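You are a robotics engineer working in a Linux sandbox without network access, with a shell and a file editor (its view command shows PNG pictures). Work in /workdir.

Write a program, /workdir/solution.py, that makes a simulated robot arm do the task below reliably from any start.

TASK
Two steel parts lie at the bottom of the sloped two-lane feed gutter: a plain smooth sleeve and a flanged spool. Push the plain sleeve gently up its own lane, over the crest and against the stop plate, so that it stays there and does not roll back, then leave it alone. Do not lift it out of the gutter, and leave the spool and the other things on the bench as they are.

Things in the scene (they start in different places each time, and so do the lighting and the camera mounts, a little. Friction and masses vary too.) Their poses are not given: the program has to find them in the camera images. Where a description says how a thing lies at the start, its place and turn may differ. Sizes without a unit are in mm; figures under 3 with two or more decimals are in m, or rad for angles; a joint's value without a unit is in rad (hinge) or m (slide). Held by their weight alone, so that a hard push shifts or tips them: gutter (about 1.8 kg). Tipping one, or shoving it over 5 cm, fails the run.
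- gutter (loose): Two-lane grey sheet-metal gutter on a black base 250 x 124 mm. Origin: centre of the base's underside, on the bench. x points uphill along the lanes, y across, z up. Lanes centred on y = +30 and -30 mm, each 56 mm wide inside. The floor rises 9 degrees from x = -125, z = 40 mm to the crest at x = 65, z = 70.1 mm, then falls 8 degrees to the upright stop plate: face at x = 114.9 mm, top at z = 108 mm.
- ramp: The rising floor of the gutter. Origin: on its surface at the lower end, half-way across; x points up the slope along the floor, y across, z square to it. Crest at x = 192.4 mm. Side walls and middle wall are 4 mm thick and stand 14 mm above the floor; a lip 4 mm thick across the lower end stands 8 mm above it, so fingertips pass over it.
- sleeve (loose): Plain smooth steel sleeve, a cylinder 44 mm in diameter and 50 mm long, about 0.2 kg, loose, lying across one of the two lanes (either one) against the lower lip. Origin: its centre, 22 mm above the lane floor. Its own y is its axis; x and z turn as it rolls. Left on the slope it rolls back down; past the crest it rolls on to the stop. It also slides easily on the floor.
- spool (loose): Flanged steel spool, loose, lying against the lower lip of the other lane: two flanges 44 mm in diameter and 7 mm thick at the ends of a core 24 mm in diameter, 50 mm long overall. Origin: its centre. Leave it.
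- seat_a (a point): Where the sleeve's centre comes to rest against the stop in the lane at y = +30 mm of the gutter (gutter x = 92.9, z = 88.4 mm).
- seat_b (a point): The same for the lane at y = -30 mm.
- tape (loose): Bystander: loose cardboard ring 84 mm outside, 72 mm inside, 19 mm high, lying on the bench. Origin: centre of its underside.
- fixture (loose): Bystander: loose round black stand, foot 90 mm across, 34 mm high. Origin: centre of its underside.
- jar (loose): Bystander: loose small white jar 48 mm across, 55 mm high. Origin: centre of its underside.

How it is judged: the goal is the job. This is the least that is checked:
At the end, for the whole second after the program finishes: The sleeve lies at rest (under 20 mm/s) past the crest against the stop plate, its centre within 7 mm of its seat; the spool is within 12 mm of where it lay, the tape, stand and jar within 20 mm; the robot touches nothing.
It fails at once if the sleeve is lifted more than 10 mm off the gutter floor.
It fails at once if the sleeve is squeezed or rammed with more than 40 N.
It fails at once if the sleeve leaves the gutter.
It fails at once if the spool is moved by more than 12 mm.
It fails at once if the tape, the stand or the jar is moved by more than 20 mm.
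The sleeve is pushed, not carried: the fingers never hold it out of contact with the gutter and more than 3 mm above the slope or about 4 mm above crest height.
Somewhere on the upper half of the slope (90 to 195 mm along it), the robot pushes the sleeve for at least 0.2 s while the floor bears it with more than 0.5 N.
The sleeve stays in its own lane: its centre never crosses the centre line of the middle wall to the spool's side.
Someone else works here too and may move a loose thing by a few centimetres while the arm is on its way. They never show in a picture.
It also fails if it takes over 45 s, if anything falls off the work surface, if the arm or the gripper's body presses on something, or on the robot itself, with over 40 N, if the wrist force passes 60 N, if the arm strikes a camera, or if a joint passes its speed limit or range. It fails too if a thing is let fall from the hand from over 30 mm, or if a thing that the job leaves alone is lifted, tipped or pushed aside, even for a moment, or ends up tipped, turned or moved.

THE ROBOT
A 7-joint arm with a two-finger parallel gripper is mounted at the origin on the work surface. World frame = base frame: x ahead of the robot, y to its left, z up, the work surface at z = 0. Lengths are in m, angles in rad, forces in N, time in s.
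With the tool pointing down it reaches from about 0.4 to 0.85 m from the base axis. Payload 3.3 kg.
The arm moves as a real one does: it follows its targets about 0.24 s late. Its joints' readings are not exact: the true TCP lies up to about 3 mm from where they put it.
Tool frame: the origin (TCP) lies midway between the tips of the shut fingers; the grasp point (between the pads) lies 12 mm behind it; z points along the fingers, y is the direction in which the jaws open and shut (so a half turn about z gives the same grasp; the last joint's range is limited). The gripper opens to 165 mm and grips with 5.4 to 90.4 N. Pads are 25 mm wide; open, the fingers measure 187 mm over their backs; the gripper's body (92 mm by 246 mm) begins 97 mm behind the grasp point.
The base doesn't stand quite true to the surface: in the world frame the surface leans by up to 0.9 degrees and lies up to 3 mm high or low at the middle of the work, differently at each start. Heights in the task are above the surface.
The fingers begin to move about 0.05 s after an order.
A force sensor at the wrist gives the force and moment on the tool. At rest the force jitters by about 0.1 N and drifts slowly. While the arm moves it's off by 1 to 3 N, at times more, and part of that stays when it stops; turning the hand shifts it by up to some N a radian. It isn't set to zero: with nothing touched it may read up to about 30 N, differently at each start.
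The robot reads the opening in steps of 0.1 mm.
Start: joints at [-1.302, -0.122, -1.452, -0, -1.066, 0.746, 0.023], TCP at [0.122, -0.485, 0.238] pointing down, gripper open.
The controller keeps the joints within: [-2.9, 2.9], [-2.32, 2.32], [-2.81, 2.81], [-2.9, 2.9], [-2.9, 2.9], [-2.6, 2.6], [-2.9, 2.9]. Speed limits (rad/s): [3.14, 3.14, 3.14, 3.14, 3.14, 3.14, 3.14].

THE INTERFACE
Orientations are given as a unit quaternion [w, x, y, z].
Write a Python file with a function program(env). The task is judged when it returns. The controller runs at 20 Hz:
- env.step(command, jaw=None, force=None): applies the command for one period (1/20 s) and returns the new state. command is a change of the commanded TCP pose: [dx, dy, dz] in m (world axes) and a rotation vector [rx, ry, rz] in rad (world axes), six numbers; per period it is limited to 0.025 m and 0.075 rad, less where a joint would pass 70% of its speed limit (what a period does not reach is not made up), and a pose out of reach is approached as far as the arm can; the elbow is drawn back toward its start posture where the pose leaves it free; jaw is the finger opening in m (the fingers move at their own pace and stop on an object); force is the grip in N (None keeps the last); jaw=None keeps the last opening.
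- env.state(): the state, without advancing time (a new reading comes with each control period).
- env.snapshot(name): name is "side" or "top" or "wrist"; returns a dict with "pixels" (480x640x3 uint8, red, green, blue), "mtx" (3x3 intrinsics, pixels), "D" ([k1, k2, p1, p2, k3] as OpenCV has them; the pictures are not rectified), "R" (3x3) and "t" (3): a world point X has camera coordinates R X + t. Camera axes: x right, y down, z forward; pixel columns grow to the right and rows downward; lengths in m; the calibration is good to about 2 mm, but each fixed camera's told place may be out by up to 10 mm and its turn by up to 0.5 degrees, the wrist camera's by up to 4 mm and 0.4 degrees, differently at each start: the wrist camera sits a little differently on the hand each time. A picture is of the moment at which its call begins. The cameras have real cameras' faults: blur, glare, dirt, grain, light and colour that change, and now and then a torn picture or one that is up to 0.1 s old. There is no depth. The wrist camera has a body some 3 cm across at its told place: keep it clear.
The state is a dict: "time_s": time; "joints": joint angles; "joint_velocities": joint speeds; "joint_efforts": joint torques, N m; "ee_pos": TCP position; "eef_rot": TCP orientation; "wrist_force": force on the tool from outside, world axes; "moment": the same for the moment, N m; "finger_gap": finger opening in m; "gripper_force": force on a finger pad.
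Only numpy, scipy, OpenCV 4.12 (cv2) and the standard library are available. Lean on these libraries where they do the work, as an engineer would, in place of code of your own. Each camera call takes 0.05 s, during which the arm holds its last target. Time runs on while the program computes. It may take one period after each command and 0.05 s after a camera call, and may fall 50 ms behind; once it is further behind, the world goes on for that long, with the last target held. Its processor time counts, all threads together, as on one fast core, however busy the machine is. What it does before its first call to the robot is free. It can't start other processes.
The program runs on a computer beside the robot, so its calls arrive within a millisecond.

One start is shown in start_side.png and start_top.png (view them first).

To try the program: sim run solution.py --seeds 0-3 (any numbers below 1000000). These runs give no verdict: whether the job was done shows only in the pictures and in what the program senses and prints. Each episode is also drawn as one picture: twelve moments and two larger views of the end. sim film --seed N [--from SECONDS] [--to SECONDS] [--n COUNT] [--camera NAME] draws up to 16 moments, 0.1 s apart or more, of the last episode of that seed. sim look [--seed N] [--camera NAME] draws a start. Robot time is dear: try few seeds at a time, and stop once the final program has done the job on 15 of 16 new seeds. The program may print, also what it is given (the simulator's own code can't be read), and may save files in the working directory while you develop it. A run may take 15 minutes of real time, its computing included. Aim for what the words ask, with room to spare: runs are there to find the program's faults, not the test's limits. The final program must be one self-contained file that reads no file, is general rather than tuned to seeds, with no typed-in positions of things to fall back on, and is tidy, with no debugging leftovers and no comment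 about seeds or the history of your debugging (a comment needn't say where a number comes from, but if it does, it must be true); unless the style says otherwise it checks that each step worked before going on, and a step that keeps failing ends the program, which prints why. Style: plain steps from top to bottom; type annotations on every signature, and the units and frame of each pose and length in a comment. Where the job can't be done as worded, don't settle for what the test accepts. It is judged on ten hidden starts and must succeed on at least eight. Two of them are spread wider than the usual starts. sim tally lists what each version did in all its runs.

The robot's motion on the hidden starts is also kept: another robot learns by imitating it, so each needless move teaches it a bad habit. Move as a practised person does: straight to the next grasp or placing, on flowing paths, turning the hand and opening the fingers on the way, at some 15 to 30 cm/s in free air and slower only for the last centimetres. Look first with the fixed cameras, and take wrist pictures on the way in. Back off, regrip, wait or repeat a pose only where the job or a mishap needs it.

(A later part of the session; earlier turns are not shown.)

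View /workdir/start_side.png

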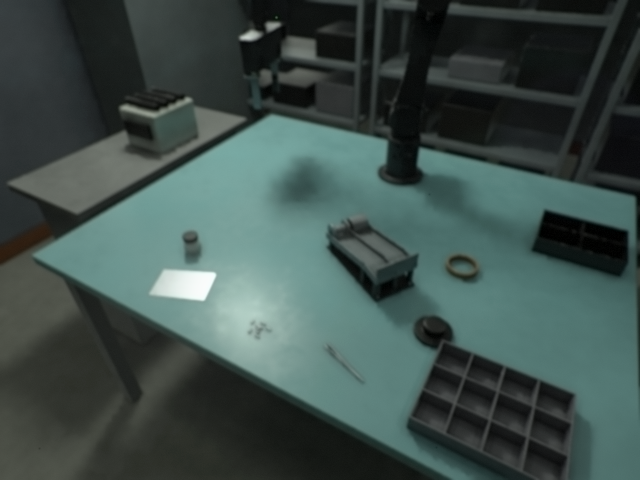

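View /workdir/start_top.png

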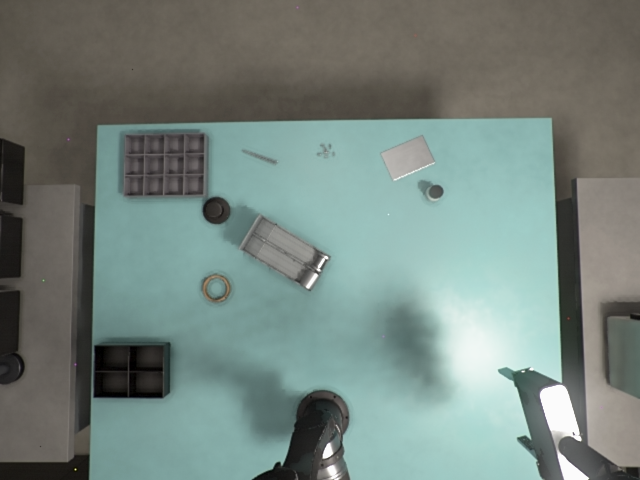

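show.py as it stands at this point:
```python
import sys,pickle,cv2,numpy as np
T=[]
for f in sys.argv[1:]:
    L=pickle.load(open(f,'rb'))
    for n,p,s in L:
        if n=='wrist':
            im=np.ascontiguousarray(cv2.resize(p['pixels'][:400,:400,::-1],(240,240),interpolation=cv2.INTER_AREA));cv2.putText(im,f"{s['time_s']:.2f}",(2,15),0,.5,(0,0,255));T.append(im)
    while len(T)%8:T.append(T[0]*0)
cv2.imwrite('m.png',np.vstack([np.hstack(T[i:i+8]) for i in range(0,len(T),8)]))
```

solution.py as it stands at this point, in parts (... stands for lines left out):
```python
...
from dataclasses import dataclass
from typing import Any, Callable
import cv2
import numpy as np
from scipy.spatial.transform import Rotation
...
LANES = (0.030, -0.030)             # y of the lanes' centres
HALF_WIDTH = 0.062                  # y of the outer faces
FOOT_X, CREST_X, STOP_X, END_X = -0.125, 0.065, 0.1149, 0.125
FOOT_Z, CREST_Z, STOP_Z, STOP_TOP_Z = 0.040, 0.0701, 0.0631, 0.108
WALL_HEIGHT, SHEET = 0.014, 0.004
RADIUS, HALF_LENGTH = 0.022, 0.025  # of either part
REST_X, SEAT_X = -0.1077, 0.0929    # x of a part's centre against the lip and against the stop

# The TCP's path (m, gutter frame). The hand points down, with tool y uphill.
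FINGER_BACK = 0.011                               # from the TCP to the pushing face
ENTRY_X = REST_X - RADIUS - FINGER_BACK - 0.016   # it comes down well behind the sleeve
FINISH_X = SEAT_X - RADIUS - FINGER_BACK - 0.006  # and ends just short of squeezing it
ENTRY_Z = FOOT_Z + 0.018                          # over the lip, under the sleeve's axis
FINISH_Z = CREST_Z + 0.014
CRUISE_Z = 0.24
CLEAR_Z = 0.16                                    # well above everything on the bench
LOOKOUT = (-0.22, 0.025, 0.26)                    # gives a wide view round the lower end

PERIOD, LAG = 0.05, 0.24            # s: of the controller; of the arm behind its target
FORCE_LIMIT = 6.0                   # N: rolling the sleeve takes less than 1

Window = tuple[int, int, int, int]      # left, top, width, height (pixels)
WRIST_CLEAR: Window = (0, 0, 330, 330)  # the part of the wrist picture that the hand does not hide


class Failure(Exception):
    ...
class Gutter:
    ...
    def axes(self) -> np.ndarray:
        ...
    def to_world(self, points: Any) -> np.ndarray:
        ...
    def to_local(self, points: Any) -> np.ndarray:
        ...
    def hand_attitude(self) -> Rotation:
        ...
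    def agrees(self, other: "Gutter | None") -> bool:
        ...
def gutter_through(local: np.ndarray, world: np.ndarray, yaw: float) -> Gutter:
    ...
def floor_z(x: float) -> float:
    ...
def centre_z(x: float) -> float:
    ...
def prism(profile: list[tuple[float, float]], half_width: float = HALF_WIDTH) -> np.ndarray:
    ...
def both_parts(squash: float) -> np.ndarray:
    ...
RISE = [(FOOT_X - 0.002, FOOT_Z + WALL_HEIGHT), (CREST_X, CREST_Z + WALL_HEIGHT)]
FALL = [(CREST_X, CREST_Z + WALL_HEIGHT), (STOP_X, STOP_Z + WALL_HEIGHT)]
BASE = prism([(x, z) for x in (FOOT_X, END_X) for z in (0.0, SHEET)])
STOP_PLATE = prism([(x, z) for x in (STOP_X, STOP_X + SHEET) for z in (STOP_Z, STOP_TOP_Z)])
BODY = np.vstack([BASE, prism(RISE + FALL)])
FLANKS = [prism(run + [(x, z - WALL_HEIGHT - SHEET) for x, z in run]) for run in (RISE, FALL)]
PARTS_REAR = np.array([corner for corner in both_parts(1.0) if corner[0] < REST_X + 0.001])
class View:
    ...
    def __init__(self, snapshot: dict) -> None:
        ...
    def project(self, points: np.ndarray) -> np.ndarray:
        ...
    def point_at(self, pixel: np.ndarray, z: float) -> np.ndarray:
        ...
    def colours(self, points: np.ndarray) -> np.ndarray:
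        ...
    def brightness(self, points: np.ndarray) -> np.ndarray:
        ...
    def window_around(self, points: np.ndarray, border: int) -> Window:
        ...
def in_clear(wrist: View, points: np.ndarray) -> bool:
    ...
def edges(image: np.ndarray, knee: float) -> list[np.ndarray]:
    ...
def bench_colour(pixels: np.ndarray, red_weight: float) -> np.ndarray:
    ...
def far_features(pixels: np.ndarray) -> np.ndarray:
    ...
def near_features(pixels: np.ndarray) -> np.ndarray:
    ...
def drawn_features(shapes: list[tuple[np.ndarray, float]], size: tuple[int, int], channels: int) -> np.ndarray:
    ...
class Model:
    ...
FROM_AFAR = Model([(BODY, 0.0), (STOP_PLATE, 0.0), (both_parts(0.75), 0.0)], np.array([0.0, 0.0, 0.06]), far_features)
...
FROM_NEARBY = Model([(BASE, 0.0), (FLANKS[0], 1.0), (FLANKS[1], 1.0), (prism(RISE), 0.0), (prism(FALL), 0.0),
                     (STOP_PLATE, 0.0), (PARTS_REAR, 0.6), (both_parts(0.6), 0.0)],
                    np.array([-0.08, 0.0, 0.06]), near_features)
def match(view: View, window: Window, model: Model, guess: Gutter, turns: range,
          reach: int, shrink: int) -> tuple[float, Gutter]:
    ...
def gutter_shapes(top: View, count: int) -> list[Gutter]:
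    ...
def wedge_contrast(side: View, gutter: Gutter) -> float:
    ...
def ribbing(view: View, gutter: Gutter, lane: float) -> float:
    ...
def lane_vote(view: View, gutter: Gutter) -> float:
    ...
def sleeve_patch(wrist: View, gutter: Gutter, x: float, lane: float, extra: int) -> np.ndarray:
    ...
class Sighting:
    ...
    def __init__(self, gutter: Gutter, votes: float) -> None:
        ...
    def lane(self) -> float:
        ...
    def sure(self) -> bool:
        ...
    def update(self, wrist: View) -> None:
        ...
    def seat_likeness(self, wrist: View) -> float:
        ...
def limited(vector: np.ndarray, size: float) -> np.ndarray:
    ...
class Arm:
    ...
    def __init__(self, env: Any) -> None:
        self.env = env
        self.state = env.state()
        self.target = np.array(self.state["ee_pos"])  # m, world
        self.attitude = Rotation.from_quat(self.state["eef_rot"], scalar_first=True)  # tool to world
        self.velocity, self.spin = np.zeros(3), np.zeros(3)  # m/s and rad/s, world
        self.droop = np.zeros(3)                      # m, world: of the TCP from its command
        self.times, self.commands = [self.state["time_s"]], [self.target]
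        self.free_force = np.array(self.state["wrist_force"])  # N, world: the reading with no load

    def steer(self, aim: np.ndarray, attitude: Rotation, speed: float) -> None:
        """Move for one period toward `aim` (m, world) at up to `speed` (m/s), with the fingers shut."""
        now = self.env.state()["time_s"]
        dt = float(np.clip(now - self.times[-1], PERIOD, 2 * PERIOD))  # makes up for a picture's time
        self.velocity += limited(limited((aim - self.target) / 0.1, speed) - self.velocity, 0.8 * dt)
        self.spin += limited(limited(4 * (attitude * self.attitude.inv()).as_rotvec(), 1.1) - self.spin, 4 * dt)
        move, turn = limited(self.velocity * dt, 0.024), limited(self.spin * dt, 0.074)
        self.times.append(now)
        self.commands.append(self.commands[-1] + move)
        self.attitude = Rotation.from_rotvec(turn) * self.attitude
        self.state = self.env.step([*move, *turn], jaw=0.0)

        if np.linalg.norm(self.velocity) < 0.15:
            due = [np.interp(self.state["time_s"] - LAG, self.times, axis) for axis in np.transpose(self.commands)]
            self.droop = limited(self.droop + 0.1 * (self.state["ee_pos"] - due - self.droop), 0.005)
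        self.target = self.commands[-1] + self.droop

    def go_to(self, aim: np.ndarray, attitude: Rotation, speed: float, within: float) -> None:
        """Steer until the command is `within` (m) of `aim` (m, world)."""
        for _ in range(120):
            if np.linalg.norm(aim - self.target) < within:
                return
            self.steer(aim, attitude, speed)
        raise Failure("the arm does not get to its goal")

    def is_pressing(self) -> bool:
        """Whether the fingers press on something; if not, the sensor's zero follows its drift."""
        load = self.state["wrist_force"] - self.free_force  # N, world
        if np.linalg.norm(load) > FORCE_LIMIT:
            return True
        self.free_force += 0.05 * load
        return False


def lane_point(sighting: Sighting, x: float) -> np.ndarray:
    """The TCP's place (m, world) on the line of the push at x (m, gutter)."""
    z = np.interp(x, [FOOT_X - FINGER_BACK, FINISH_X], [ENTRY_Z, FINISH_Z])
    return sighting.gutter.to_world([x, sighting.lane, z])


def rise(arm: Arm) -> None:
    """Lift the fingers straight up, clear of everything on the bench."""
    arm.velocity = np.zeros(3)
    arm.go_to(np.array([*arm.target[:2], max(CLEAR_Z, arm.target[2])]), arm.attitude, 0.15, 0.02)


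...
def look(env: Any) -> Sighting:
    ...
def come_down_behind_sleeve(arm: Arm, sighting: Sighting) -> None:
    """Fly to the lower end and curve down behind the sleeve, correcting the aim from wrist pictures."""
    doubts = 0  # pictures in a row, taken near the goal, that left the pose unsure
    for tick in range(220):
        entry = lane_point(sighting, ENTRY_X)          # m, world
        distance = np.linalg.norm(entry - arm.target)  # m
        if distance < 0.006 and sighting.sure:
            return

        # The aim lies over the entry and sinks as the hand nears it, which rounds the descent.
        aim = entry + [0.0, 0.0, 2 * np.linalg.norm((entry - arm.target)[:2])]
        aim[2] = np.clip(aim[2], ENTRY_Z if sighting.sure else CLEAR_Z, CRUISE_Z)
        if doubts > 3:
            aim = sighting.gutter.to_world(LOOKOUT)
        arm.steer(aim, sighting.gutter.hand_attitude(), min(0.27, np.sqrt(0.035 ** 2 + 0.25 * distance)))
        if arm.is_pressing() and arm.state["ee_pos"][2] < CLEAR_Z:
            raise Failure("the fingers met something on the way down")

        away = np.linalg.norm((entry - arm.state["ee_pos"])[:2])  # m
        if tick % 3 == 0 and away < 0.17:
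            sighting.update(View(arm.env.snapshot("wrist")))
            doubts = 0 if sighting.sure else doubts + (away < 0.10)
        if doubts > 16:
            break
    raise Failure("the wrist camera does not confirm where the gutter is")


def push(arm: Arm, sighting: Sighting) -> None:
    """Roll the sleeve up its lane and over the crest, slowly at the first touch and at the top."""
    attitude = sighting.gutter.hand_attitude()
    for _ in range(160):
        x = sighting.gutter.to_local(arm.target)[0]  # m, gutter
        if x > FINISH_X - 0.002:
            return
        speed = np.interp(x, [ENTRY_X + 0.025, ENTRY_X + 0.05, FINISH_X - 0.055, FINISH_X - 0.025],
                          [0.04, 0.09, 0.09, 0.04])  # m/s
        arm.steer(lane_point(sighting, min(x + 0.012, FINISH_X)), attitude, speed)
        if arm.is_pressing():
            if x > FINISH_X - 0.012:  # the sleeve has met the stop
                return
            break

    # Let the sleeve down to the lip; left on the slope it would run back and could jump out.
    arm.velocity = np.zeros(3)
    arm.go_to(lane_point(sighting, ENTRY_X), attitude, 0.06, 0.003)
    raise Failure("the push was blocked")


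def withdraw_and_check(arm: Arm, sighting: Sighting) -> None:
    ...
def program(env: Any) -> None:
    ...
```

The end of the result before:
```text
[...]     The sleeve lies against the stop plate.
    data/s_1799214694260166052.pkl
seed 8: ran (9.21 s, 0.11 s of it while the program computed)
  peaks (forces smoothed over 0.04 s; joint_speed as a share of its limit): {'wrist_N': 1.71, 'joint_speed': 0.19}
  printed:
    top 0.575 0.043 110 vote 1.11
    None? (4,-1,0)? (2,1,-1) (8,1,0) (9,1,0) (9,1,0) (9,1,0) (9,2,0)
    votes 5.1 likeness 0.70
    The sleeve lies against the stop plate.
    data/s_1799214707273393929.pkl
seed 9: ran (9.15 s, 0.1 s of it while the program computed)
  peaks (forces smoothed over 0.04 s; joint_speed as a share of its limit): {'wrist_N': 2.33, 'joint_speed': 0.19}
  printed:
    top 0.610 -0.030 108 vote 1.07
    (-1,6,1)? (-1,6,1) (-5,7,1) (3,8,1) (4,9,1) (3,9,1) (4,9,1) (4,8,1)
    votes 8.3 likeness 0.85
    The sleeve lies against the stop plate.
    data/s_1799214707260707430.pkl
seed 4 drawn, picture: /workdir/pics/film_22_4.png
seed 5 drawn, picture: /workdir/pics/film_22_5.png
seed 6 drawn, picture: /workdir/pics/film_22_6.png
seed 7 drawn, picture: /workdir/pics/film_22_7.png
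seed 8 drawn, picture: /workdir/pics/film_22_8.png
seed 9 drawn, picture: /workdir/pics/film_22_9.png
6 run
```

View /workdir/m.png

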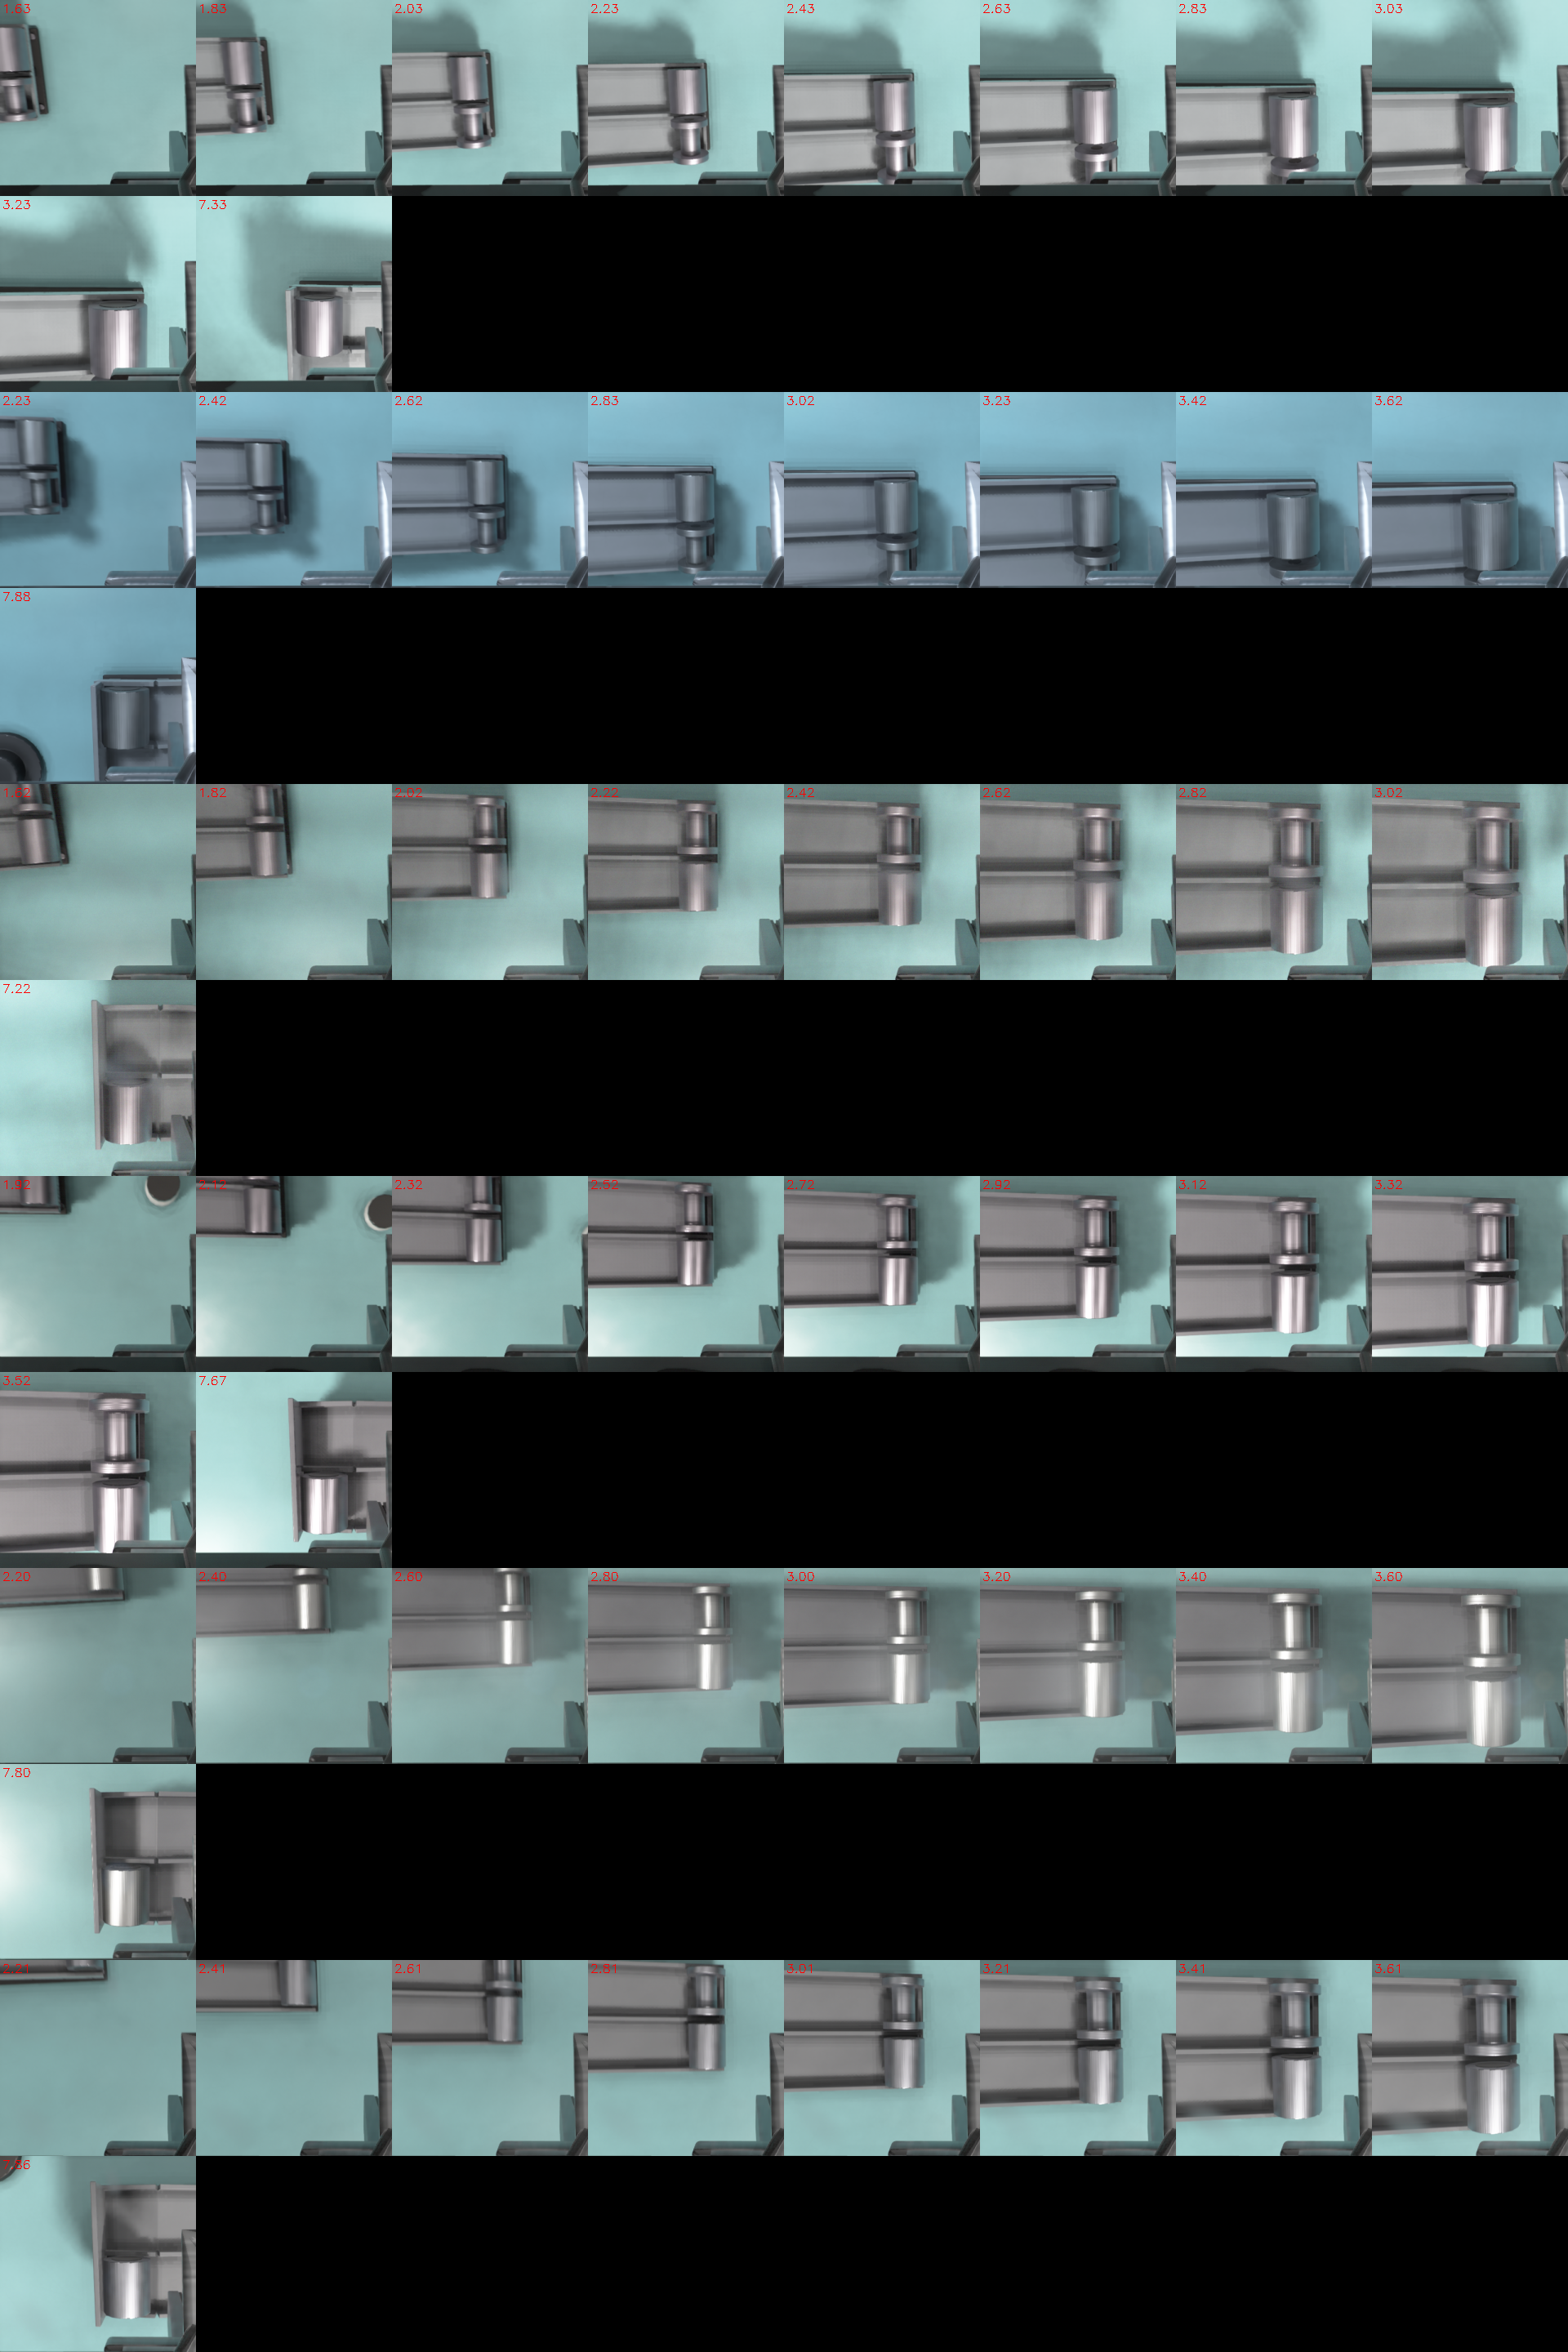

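```bash
cd /workdir; cat > t8.py <<'E'
import pickle,glob,sys
from solution import *
np.set_printoptions(suppress=True,precision=1,linewidth=170)
TOP=Model(FROM_NEARBY.solids[:6],np.array([.09,0,.08]),near_features)
files=sys.argv[1:];canvas=np.full((900,1500,3),255,np.uint8)
for k,f in enumerate(files):
    L=pickle.load(open(f,'rb'));g=Gutter(*L[-1][1][-1]);W=[p for n,p,_ in L if n=='wrist']
    sc,h=match(View(W[-1]),WRIST_CLEAR,TOP,g,range(0,1),30,1)
    res=(g.to_local(h.to_world([.1,0,0]))-[.1,0,0])*1000
    zs=np.arange(-12,13,2);tot=np.zeros(len(zs))
    for p in W[-7:-2]:
        for i,z in enumerate(zs):
            v=View(dict(p,t=p['t']+p['R']@[0,0,z/1000]));tot[i]+=match(v,WRIST_CLEAR,FROM_NEARBY,g,range(-1,2),16,2)[0]
    S=[s for n,c,s in L if n=='step'];t=np.array([s['time_s'] for s in S]);P=g.to_local([s['ee_pos'] for s in S]);F=np.array([s['wrist_force'] for s in S])
    m=(P[:,2]<.1)&(P[:,0]>FOOT_X-.016);lip=P[m][0]
    print(f'{sc:.2f} top-end residual',res[:2],'dz',zs[tot.argmax()],'at lip',lip*1000,'maxx',round(P[:,0].max()*1000,1),'y',P[m][:,1].min().round(4),P[m][:,1].max().round(4),'dF',np.linalg.norm(F[m]-F[m][0],axis=1).max().round(1))
    col=[(255,0,0),(0,160,0),(0,0,255),(0,140,200),(160,0,160),(0,0,0)][k%6]
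    cv2.polylines(canvas,[np.c_[900+P[:,0]*1500,420-P[:,2]*1500].astype(np.int32)],False,col)
    v=np.linalg.norm(np.diff(P,axis=0),axis=1)/np.diff(t)
    cv2.polylines(canvas,[np.c_[t[1:]*150,880-v*1300].astype(np.int32)],False,col)
cv2.imwrite('m.png',canvas)
E
python t8.py data/s_*
```

View /workdir/m.png

```text
0.87 top-end residual [ 1.4 -3. ] dz -12 at lip [-139.8  -30.5   57.1] maxx 56.2 y -0.0306 -0.0293 dF 5.0
0.87 top-end residual [-0. -1.] dz -6 at lip [-140.7  -28.8   55.4] maxx 53.7 y -0.0314 -0.0288 dF 1.9
0.75 top-end residual [-3.3 -2.8] dz 4 at lip [-139.3   29.2   56.5] maxx 53.5 y 0.0289 0.0319 dF 3.8
0.88 top-end residual [-4.6  0.9] dz -6 at lip [-140.8   29.6   56.6] maxx 53.3 y 0.0289 0.0315 dF 3.6
0.82 top-end residual [-2.3  0.5] dz -2 at lip [-140.4   27.7   56.9] maxx 56.0 y 0.0277 0.0317 dF 2.1
0.87 top-end residual [-3.2  1.4] dz 0 at lip [-140.5   27.3   57.1] maxx 53.8 y 0.0273 0.032 dF 4.2
```

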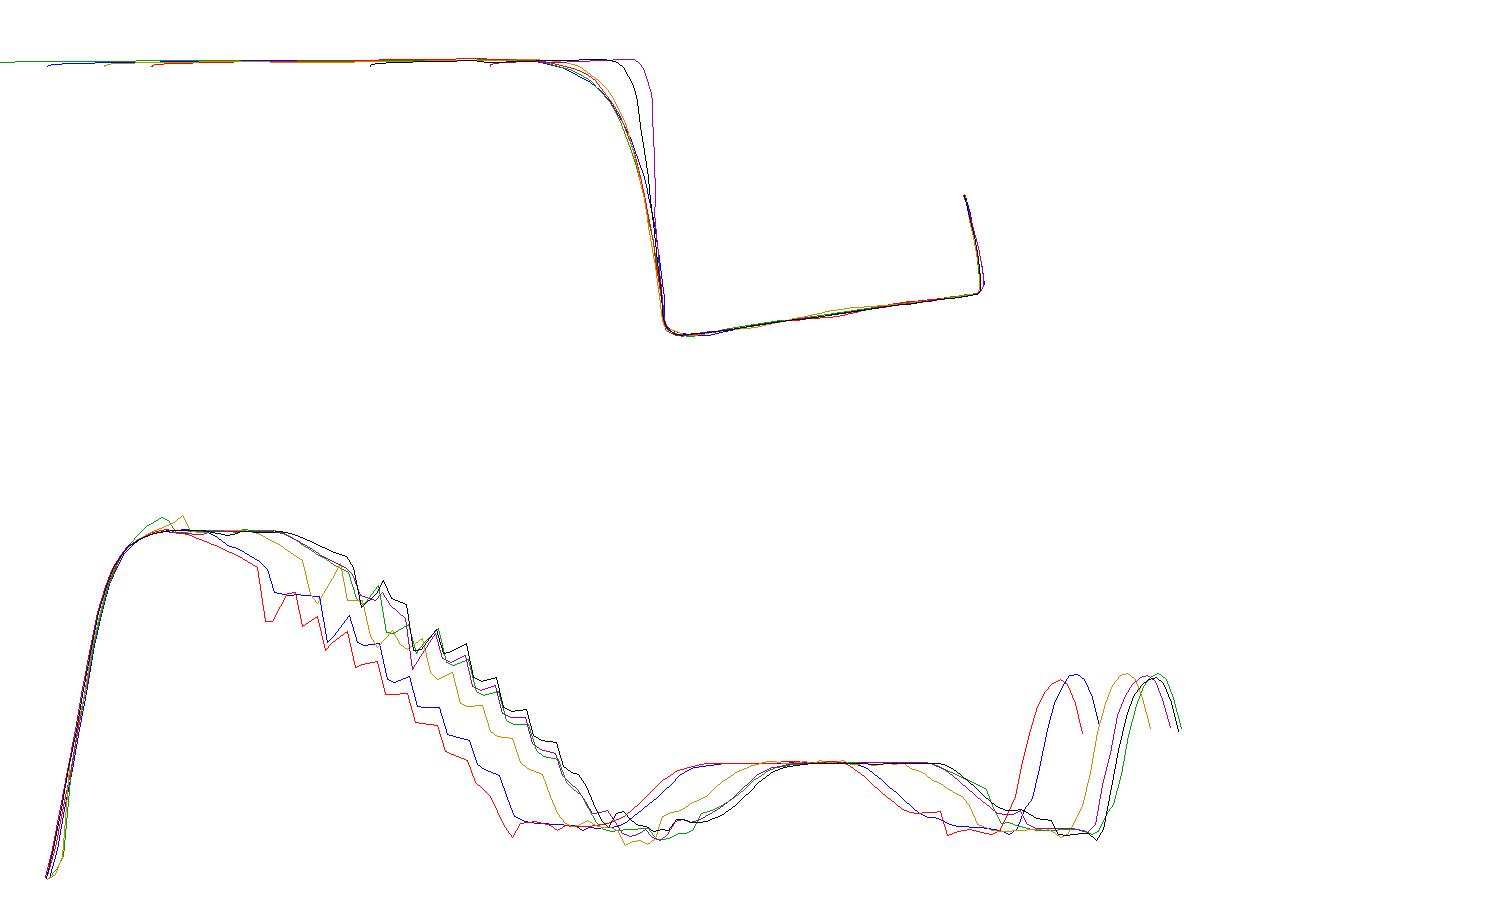

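```bash
cd /workdir; python - <<'E'
import pickle,glob,numpy as np
np.set_printoptions(suppress=True,precision=1,linewidth=200)
for f in sorted(glob.glob('data/[rs]_*')):
    S=[s for n,c,s in pickle.load(open(f,'rb')) if n=='step'];z=S[0]['wrist_force'].copy();o=[]
    for s in S:
        l=s['wrist_force']-z;z+=.05*l;o.append((np.linalg.norm(l),s['time_s'],s['ee_pos'][2],l))
    n=np.array([x[0] for x in o]);low=np.array([x[2]<.16 for x in o]);i=np.argmax(n*low)
    print(round(n.max(),1),'low',n[i-3:i+4],round(o[i][1],2),o[i][3],'two',np.minimum(n[1:],n[:-1])[low[1:]].max().round(1))
E
```

```text
4.2 low [1.6 1.2 2.1 2.5 0.7 0.4 2.3] 3.85 [-1.5 -1.9  0.7] two 2.1
3.9 low [0.6 0.6 0.8 2.7 0.3 0.8 0.5] 7.15 [ 0.7  2.4 -0.9] two 1.2
4.1 low [1.5 1.6 1.1 4.1 2.  1.8 0.5] 6.88 [ 0.9  3.8 -1. ] two 2.0
3.1 low [1.1 0.9 0.4 1.9] 7.88 [0.2 0.2 1.8] two 1.6
3.2 low [0.6 0.7 0.8 3.2 0.8 0.5 0.5] 6.27 [-0.3  3.2  0.4] two 1.5
2.6 low [0.4 1.  0.5 2.6 0.1 0.4 2.3] 4.22 [-0.5 -2.5  0.4] two 2.1
2.4 low [0.8 0.8 1.5 1.9 0.8 0.7 1. ] 7.35 [-1.5  0.4 -1.1] two 1.5
4.1 low [1.  1.2 2.1 2.8 0.8 1.2 0.8] 7.41 [-2.3  0.  -1.7] two 2.1
```

```bash
cd /workdir; python - <<'E'
s=open('solution.py').read()
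def rep(a,b):
    global s
    assert s.count(a)==1,a
    s=s.replace(a,b)
rep("FINGER_BACK - 0.006  # and ends just short of squeezing it","FINGER_BACK - 0.009  # and ends just short of squeezing it")
rep("FORCE_LIMIT = 6.0                   # N: rolling the sleeve takes less than 1","FORCE_LIMIT = 4.5                   # N: above the sensor's error and the effort of rolling the sleeve")
rep("""  # N, world: the reading with no load
""","""  # N, world: the reading with no load
        self.loaded = 0                               # readings in a row that were over FORCE_LIMIT
""")
a=s.index("        move, turn = limited(self.velocity * dt");b=s.index("    def go_to(")
s=s[:a]+'''        self.send(self.velocity * dt, self.spin * dt)

    def halt(self) -> None:
        """Stop at once: take the command, which runs ahead of the arm, back to where the TCP is."""
        self.velocity, self.spin = np.zeros(3), np.zeros(3)
        self.send(self.state["ee_pos"] - self.target, np.zeros(3))

    def send(self, move: np.ndarray, turn: np.ndarray) -> None:
        """Shift the command by `move` (m, world) and `turn` (rad, world), then read the sensors."""
        move, turn = limited(move, 0.024), limited(turn, 0.074)
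        self.times.append(self.env.state()["time_s"])
        self.commands.append(self.commands[-1] + move)
        self.attitude = Rotation.from_rotvec(turn) * self.attitude
        self.state = self.env.step([*move, *turn], jaw=0.0)

        load = self.state["wrist_force"] - self.free_force  # N, world
        self.loaded = self.loaded + 1 if np.linalg.norm(load) > FORCE_LIMIT else 0
        self.free_force += 0.05 * load                      # follows the sensor's drift
        if np.linalg.norm(self.velocity) < 0.15:
            due = [np.interp(self.state["time_s"] - LAG, self.times, axis) for axis in np.transpose(self.commands)]
            self.droop = limited(self.droop + 0.1 * (self.state["ee_pos"] - due - self.droop), 0.005)
        self.target = self.commands[-1] + self.droop

'''+s[b:]
a=s.index('        """Whether the fingers press on something');b=s.index("def lane_point")
s=s[:a]+'''        """Whether the fingers press on something; a single high reading is only noise."""
        return self.loaded >= 2


'''+s[b:]
rep("""    arm.velocity = np.zeros(3)
    arm.go_to(np.array""","""    arm.halt()
    arm.go_to(np.array""")
rep("""        if arm.is_pressing():
            if x >""","""        if arm.is_pressing():
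            arm.halt()
            if x >""")
rep("""    arm.velocity = np.zeros(3)
    arm.go_to(lane_point""","""    arm.go_to(lane_point""")
rep("""        aim[2] = np.clip(aim[2], ENTRY_Z if sighting.sure else CLEAR_Z, CRUISE_Z)
""","""        if not sighting.sure:
            aim[2] = max(aim[2], CLEAR_Z)
        elif not sighting.gutter.agrees(sighting.fixes[-1]):  # it may just have been moved
            aim[2] = max(aim[2], min(arm.state["ee_pos"][2], CLEAR_Z))
        aim[2] = min(aim[2], CRUISE_Z)
""")
open('solution.py','w').write(s)
E
mk(){ cat solution.py > $1; cat >> $1 <<E

_p0 = program
def program(env):
    SHIFT, YAW, Z, BLOCK = $2
    c, s = np.cos(YAW), np.sin(YAW); Q = np.array([[c,-s,0],[s,c,0],[0,0,1]]); O = np.array([.53,-.05,0])
    flag = {'moved': False, 'n': 0}
    class F:
        def state(s): return env.state()
        def step(s, c, jaw=None, force=None):
            r = dict(env.step(c, jaw=jaw, force=force))
            if r['ee_pos'][2] < Z and r['time_s'] > 1: flag['moved'] = True
            if BLOCK and 0.072 < r['ee_pos'][2] < 0.076 and r['time_s'] > 4.7 and flag['n'] < 3:
                flag['n'] += 1; r['wrist_force'] = r['wrist_force'] + [0, -9, 0]
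            return r
        def snapshot(s, n):
            p = dict(env.snapshot(n))
            if not flag['moved']:
                R = p['R'] @ Q.T; p['t'] = p['t'] + p['R'] @ O - R @ (O + SHIFT); p['R'] = R
            return p
    _p0(F())
E
cat rec.py >> $1; }
mkdir -p old; mv data/s_* old/
mk a.py "[0,0.04,0], 0.0, 0.15, False"; mk b.py "[0.035,-0.015,0], 0.2, 0.19, False"; mk c.py "[0,0,0], 0.0, 0.0, True"
sim run a.py --seeds 10; sim run b.py --seeds 11; sim run c.py --seeds 12; python t8.py data/s_*; cp m.png m2.png; python show.py data/s_*
```

View /workdir/m.png

View /workdir/m2.png

```text
seed 10: ran (11.87 s, 0.12 s of it while the program computed)
  peaks (forces smoothed over 0.04 s; joint_speed as a share of its limit): {'wrist_N': 1.87, 'joint_speed': 0.2}
  printed:
    top 0.540 0.048 66 vote -1.16
    (5,4,0)? (5,4,0) (5,5,-1) (5,4,0) (-1,3,1) None None? None? None? None? None? None? (-29,-13,0)? (-29,-12,0) (-31,-13,0) (-31,-13,0) (-32,-12,-1) (-32,-12,0) (-32,-11,0) (-37,-12,2) (-35,-13,0) (-35,-13,0) (-36,-13,0)
    votes -12.0 likeness 0.66
    The sleeve lies against the stop plate.
    data/s_1799214793149049682.pkl
seed 10 drawn, picture: /workdir/pics/film_23_10.png
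1 run
seed 11: ran (9.67 s, 0.12 s of it while the program computed)
  peaks (forces smoothed over 0.04 s; joint_speed as a share of its limit): {'wrist_N': 2.31, 'joint_speed': 0.18}
  printed:
    top 0.656 -0.088 70 vote 0.89
    (4,-5,-1)? (4,-3,-1) (7,-3,-1) (7,-3,-1) (-15,61,-13) (-8,59,-13) (-7,59,-13) (-7,60,-13) (-15,63,-13) (-6,60,-13) (-6,60,-13) (-5,59,-13)
    votes 5.1 likeness 0.56
    The sleeve lies against the stop plate.
    data/s_1799214808558651924.pkl
seed 11 drawn, picture: /workdir/pics/film_24_11.png
1 run
seed 12: ran (19.67 s, 0.22 s of it while the program computed)
  peaks (forces smoothed over 0.04 s; joint_speed as a share of its limit): {'wrist_N': 2.91, 'joint_speed': 0.29}
  printed:
    top 0.517 -0.008 68 vote -0.80
    Attempt 1 failed: the push was blocked.
    top 0.517 -0.008 68 vote -0.86
    None? (2,-5,0)? (0,-5,0) (0,-3,-1) (-4,-4,0) (-5,-4,0) (-3,-4,0) (-3,-4,0) (2,-6,0)? (1,-5,0) (-1,-4,-1) (0,-4,0) (-4,-5,0) (-4,-5,0) (-4,-5,0) (-4,-5,0)
    votes -2.9 likeness 0.71
    The sleeve lies against the stop plate.
    data/s_1799214834649142035.pkl
seed 12 drawn, picture: /workdir/pics/film_25_12.png
1 run
0.83 top-end residual [-1.  -0.5] dz -2 at lip [-139.8  -29.2   54.1] maxx 50.8 y -0.0309 -0.0291 dF 1.6
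0.87 top-end residual [-4.1  0.9] dz -2 at lip [-140.1   32.8   55.2] maxx 52.5 y 0.0295 0.0328 dF 2.5
0.90 top-end residual [0. 1.] dz 0 at lip [-139.5  -29.5   57.3] maxx 51.6 y -0.032 -0.0278 dF 5.8
```

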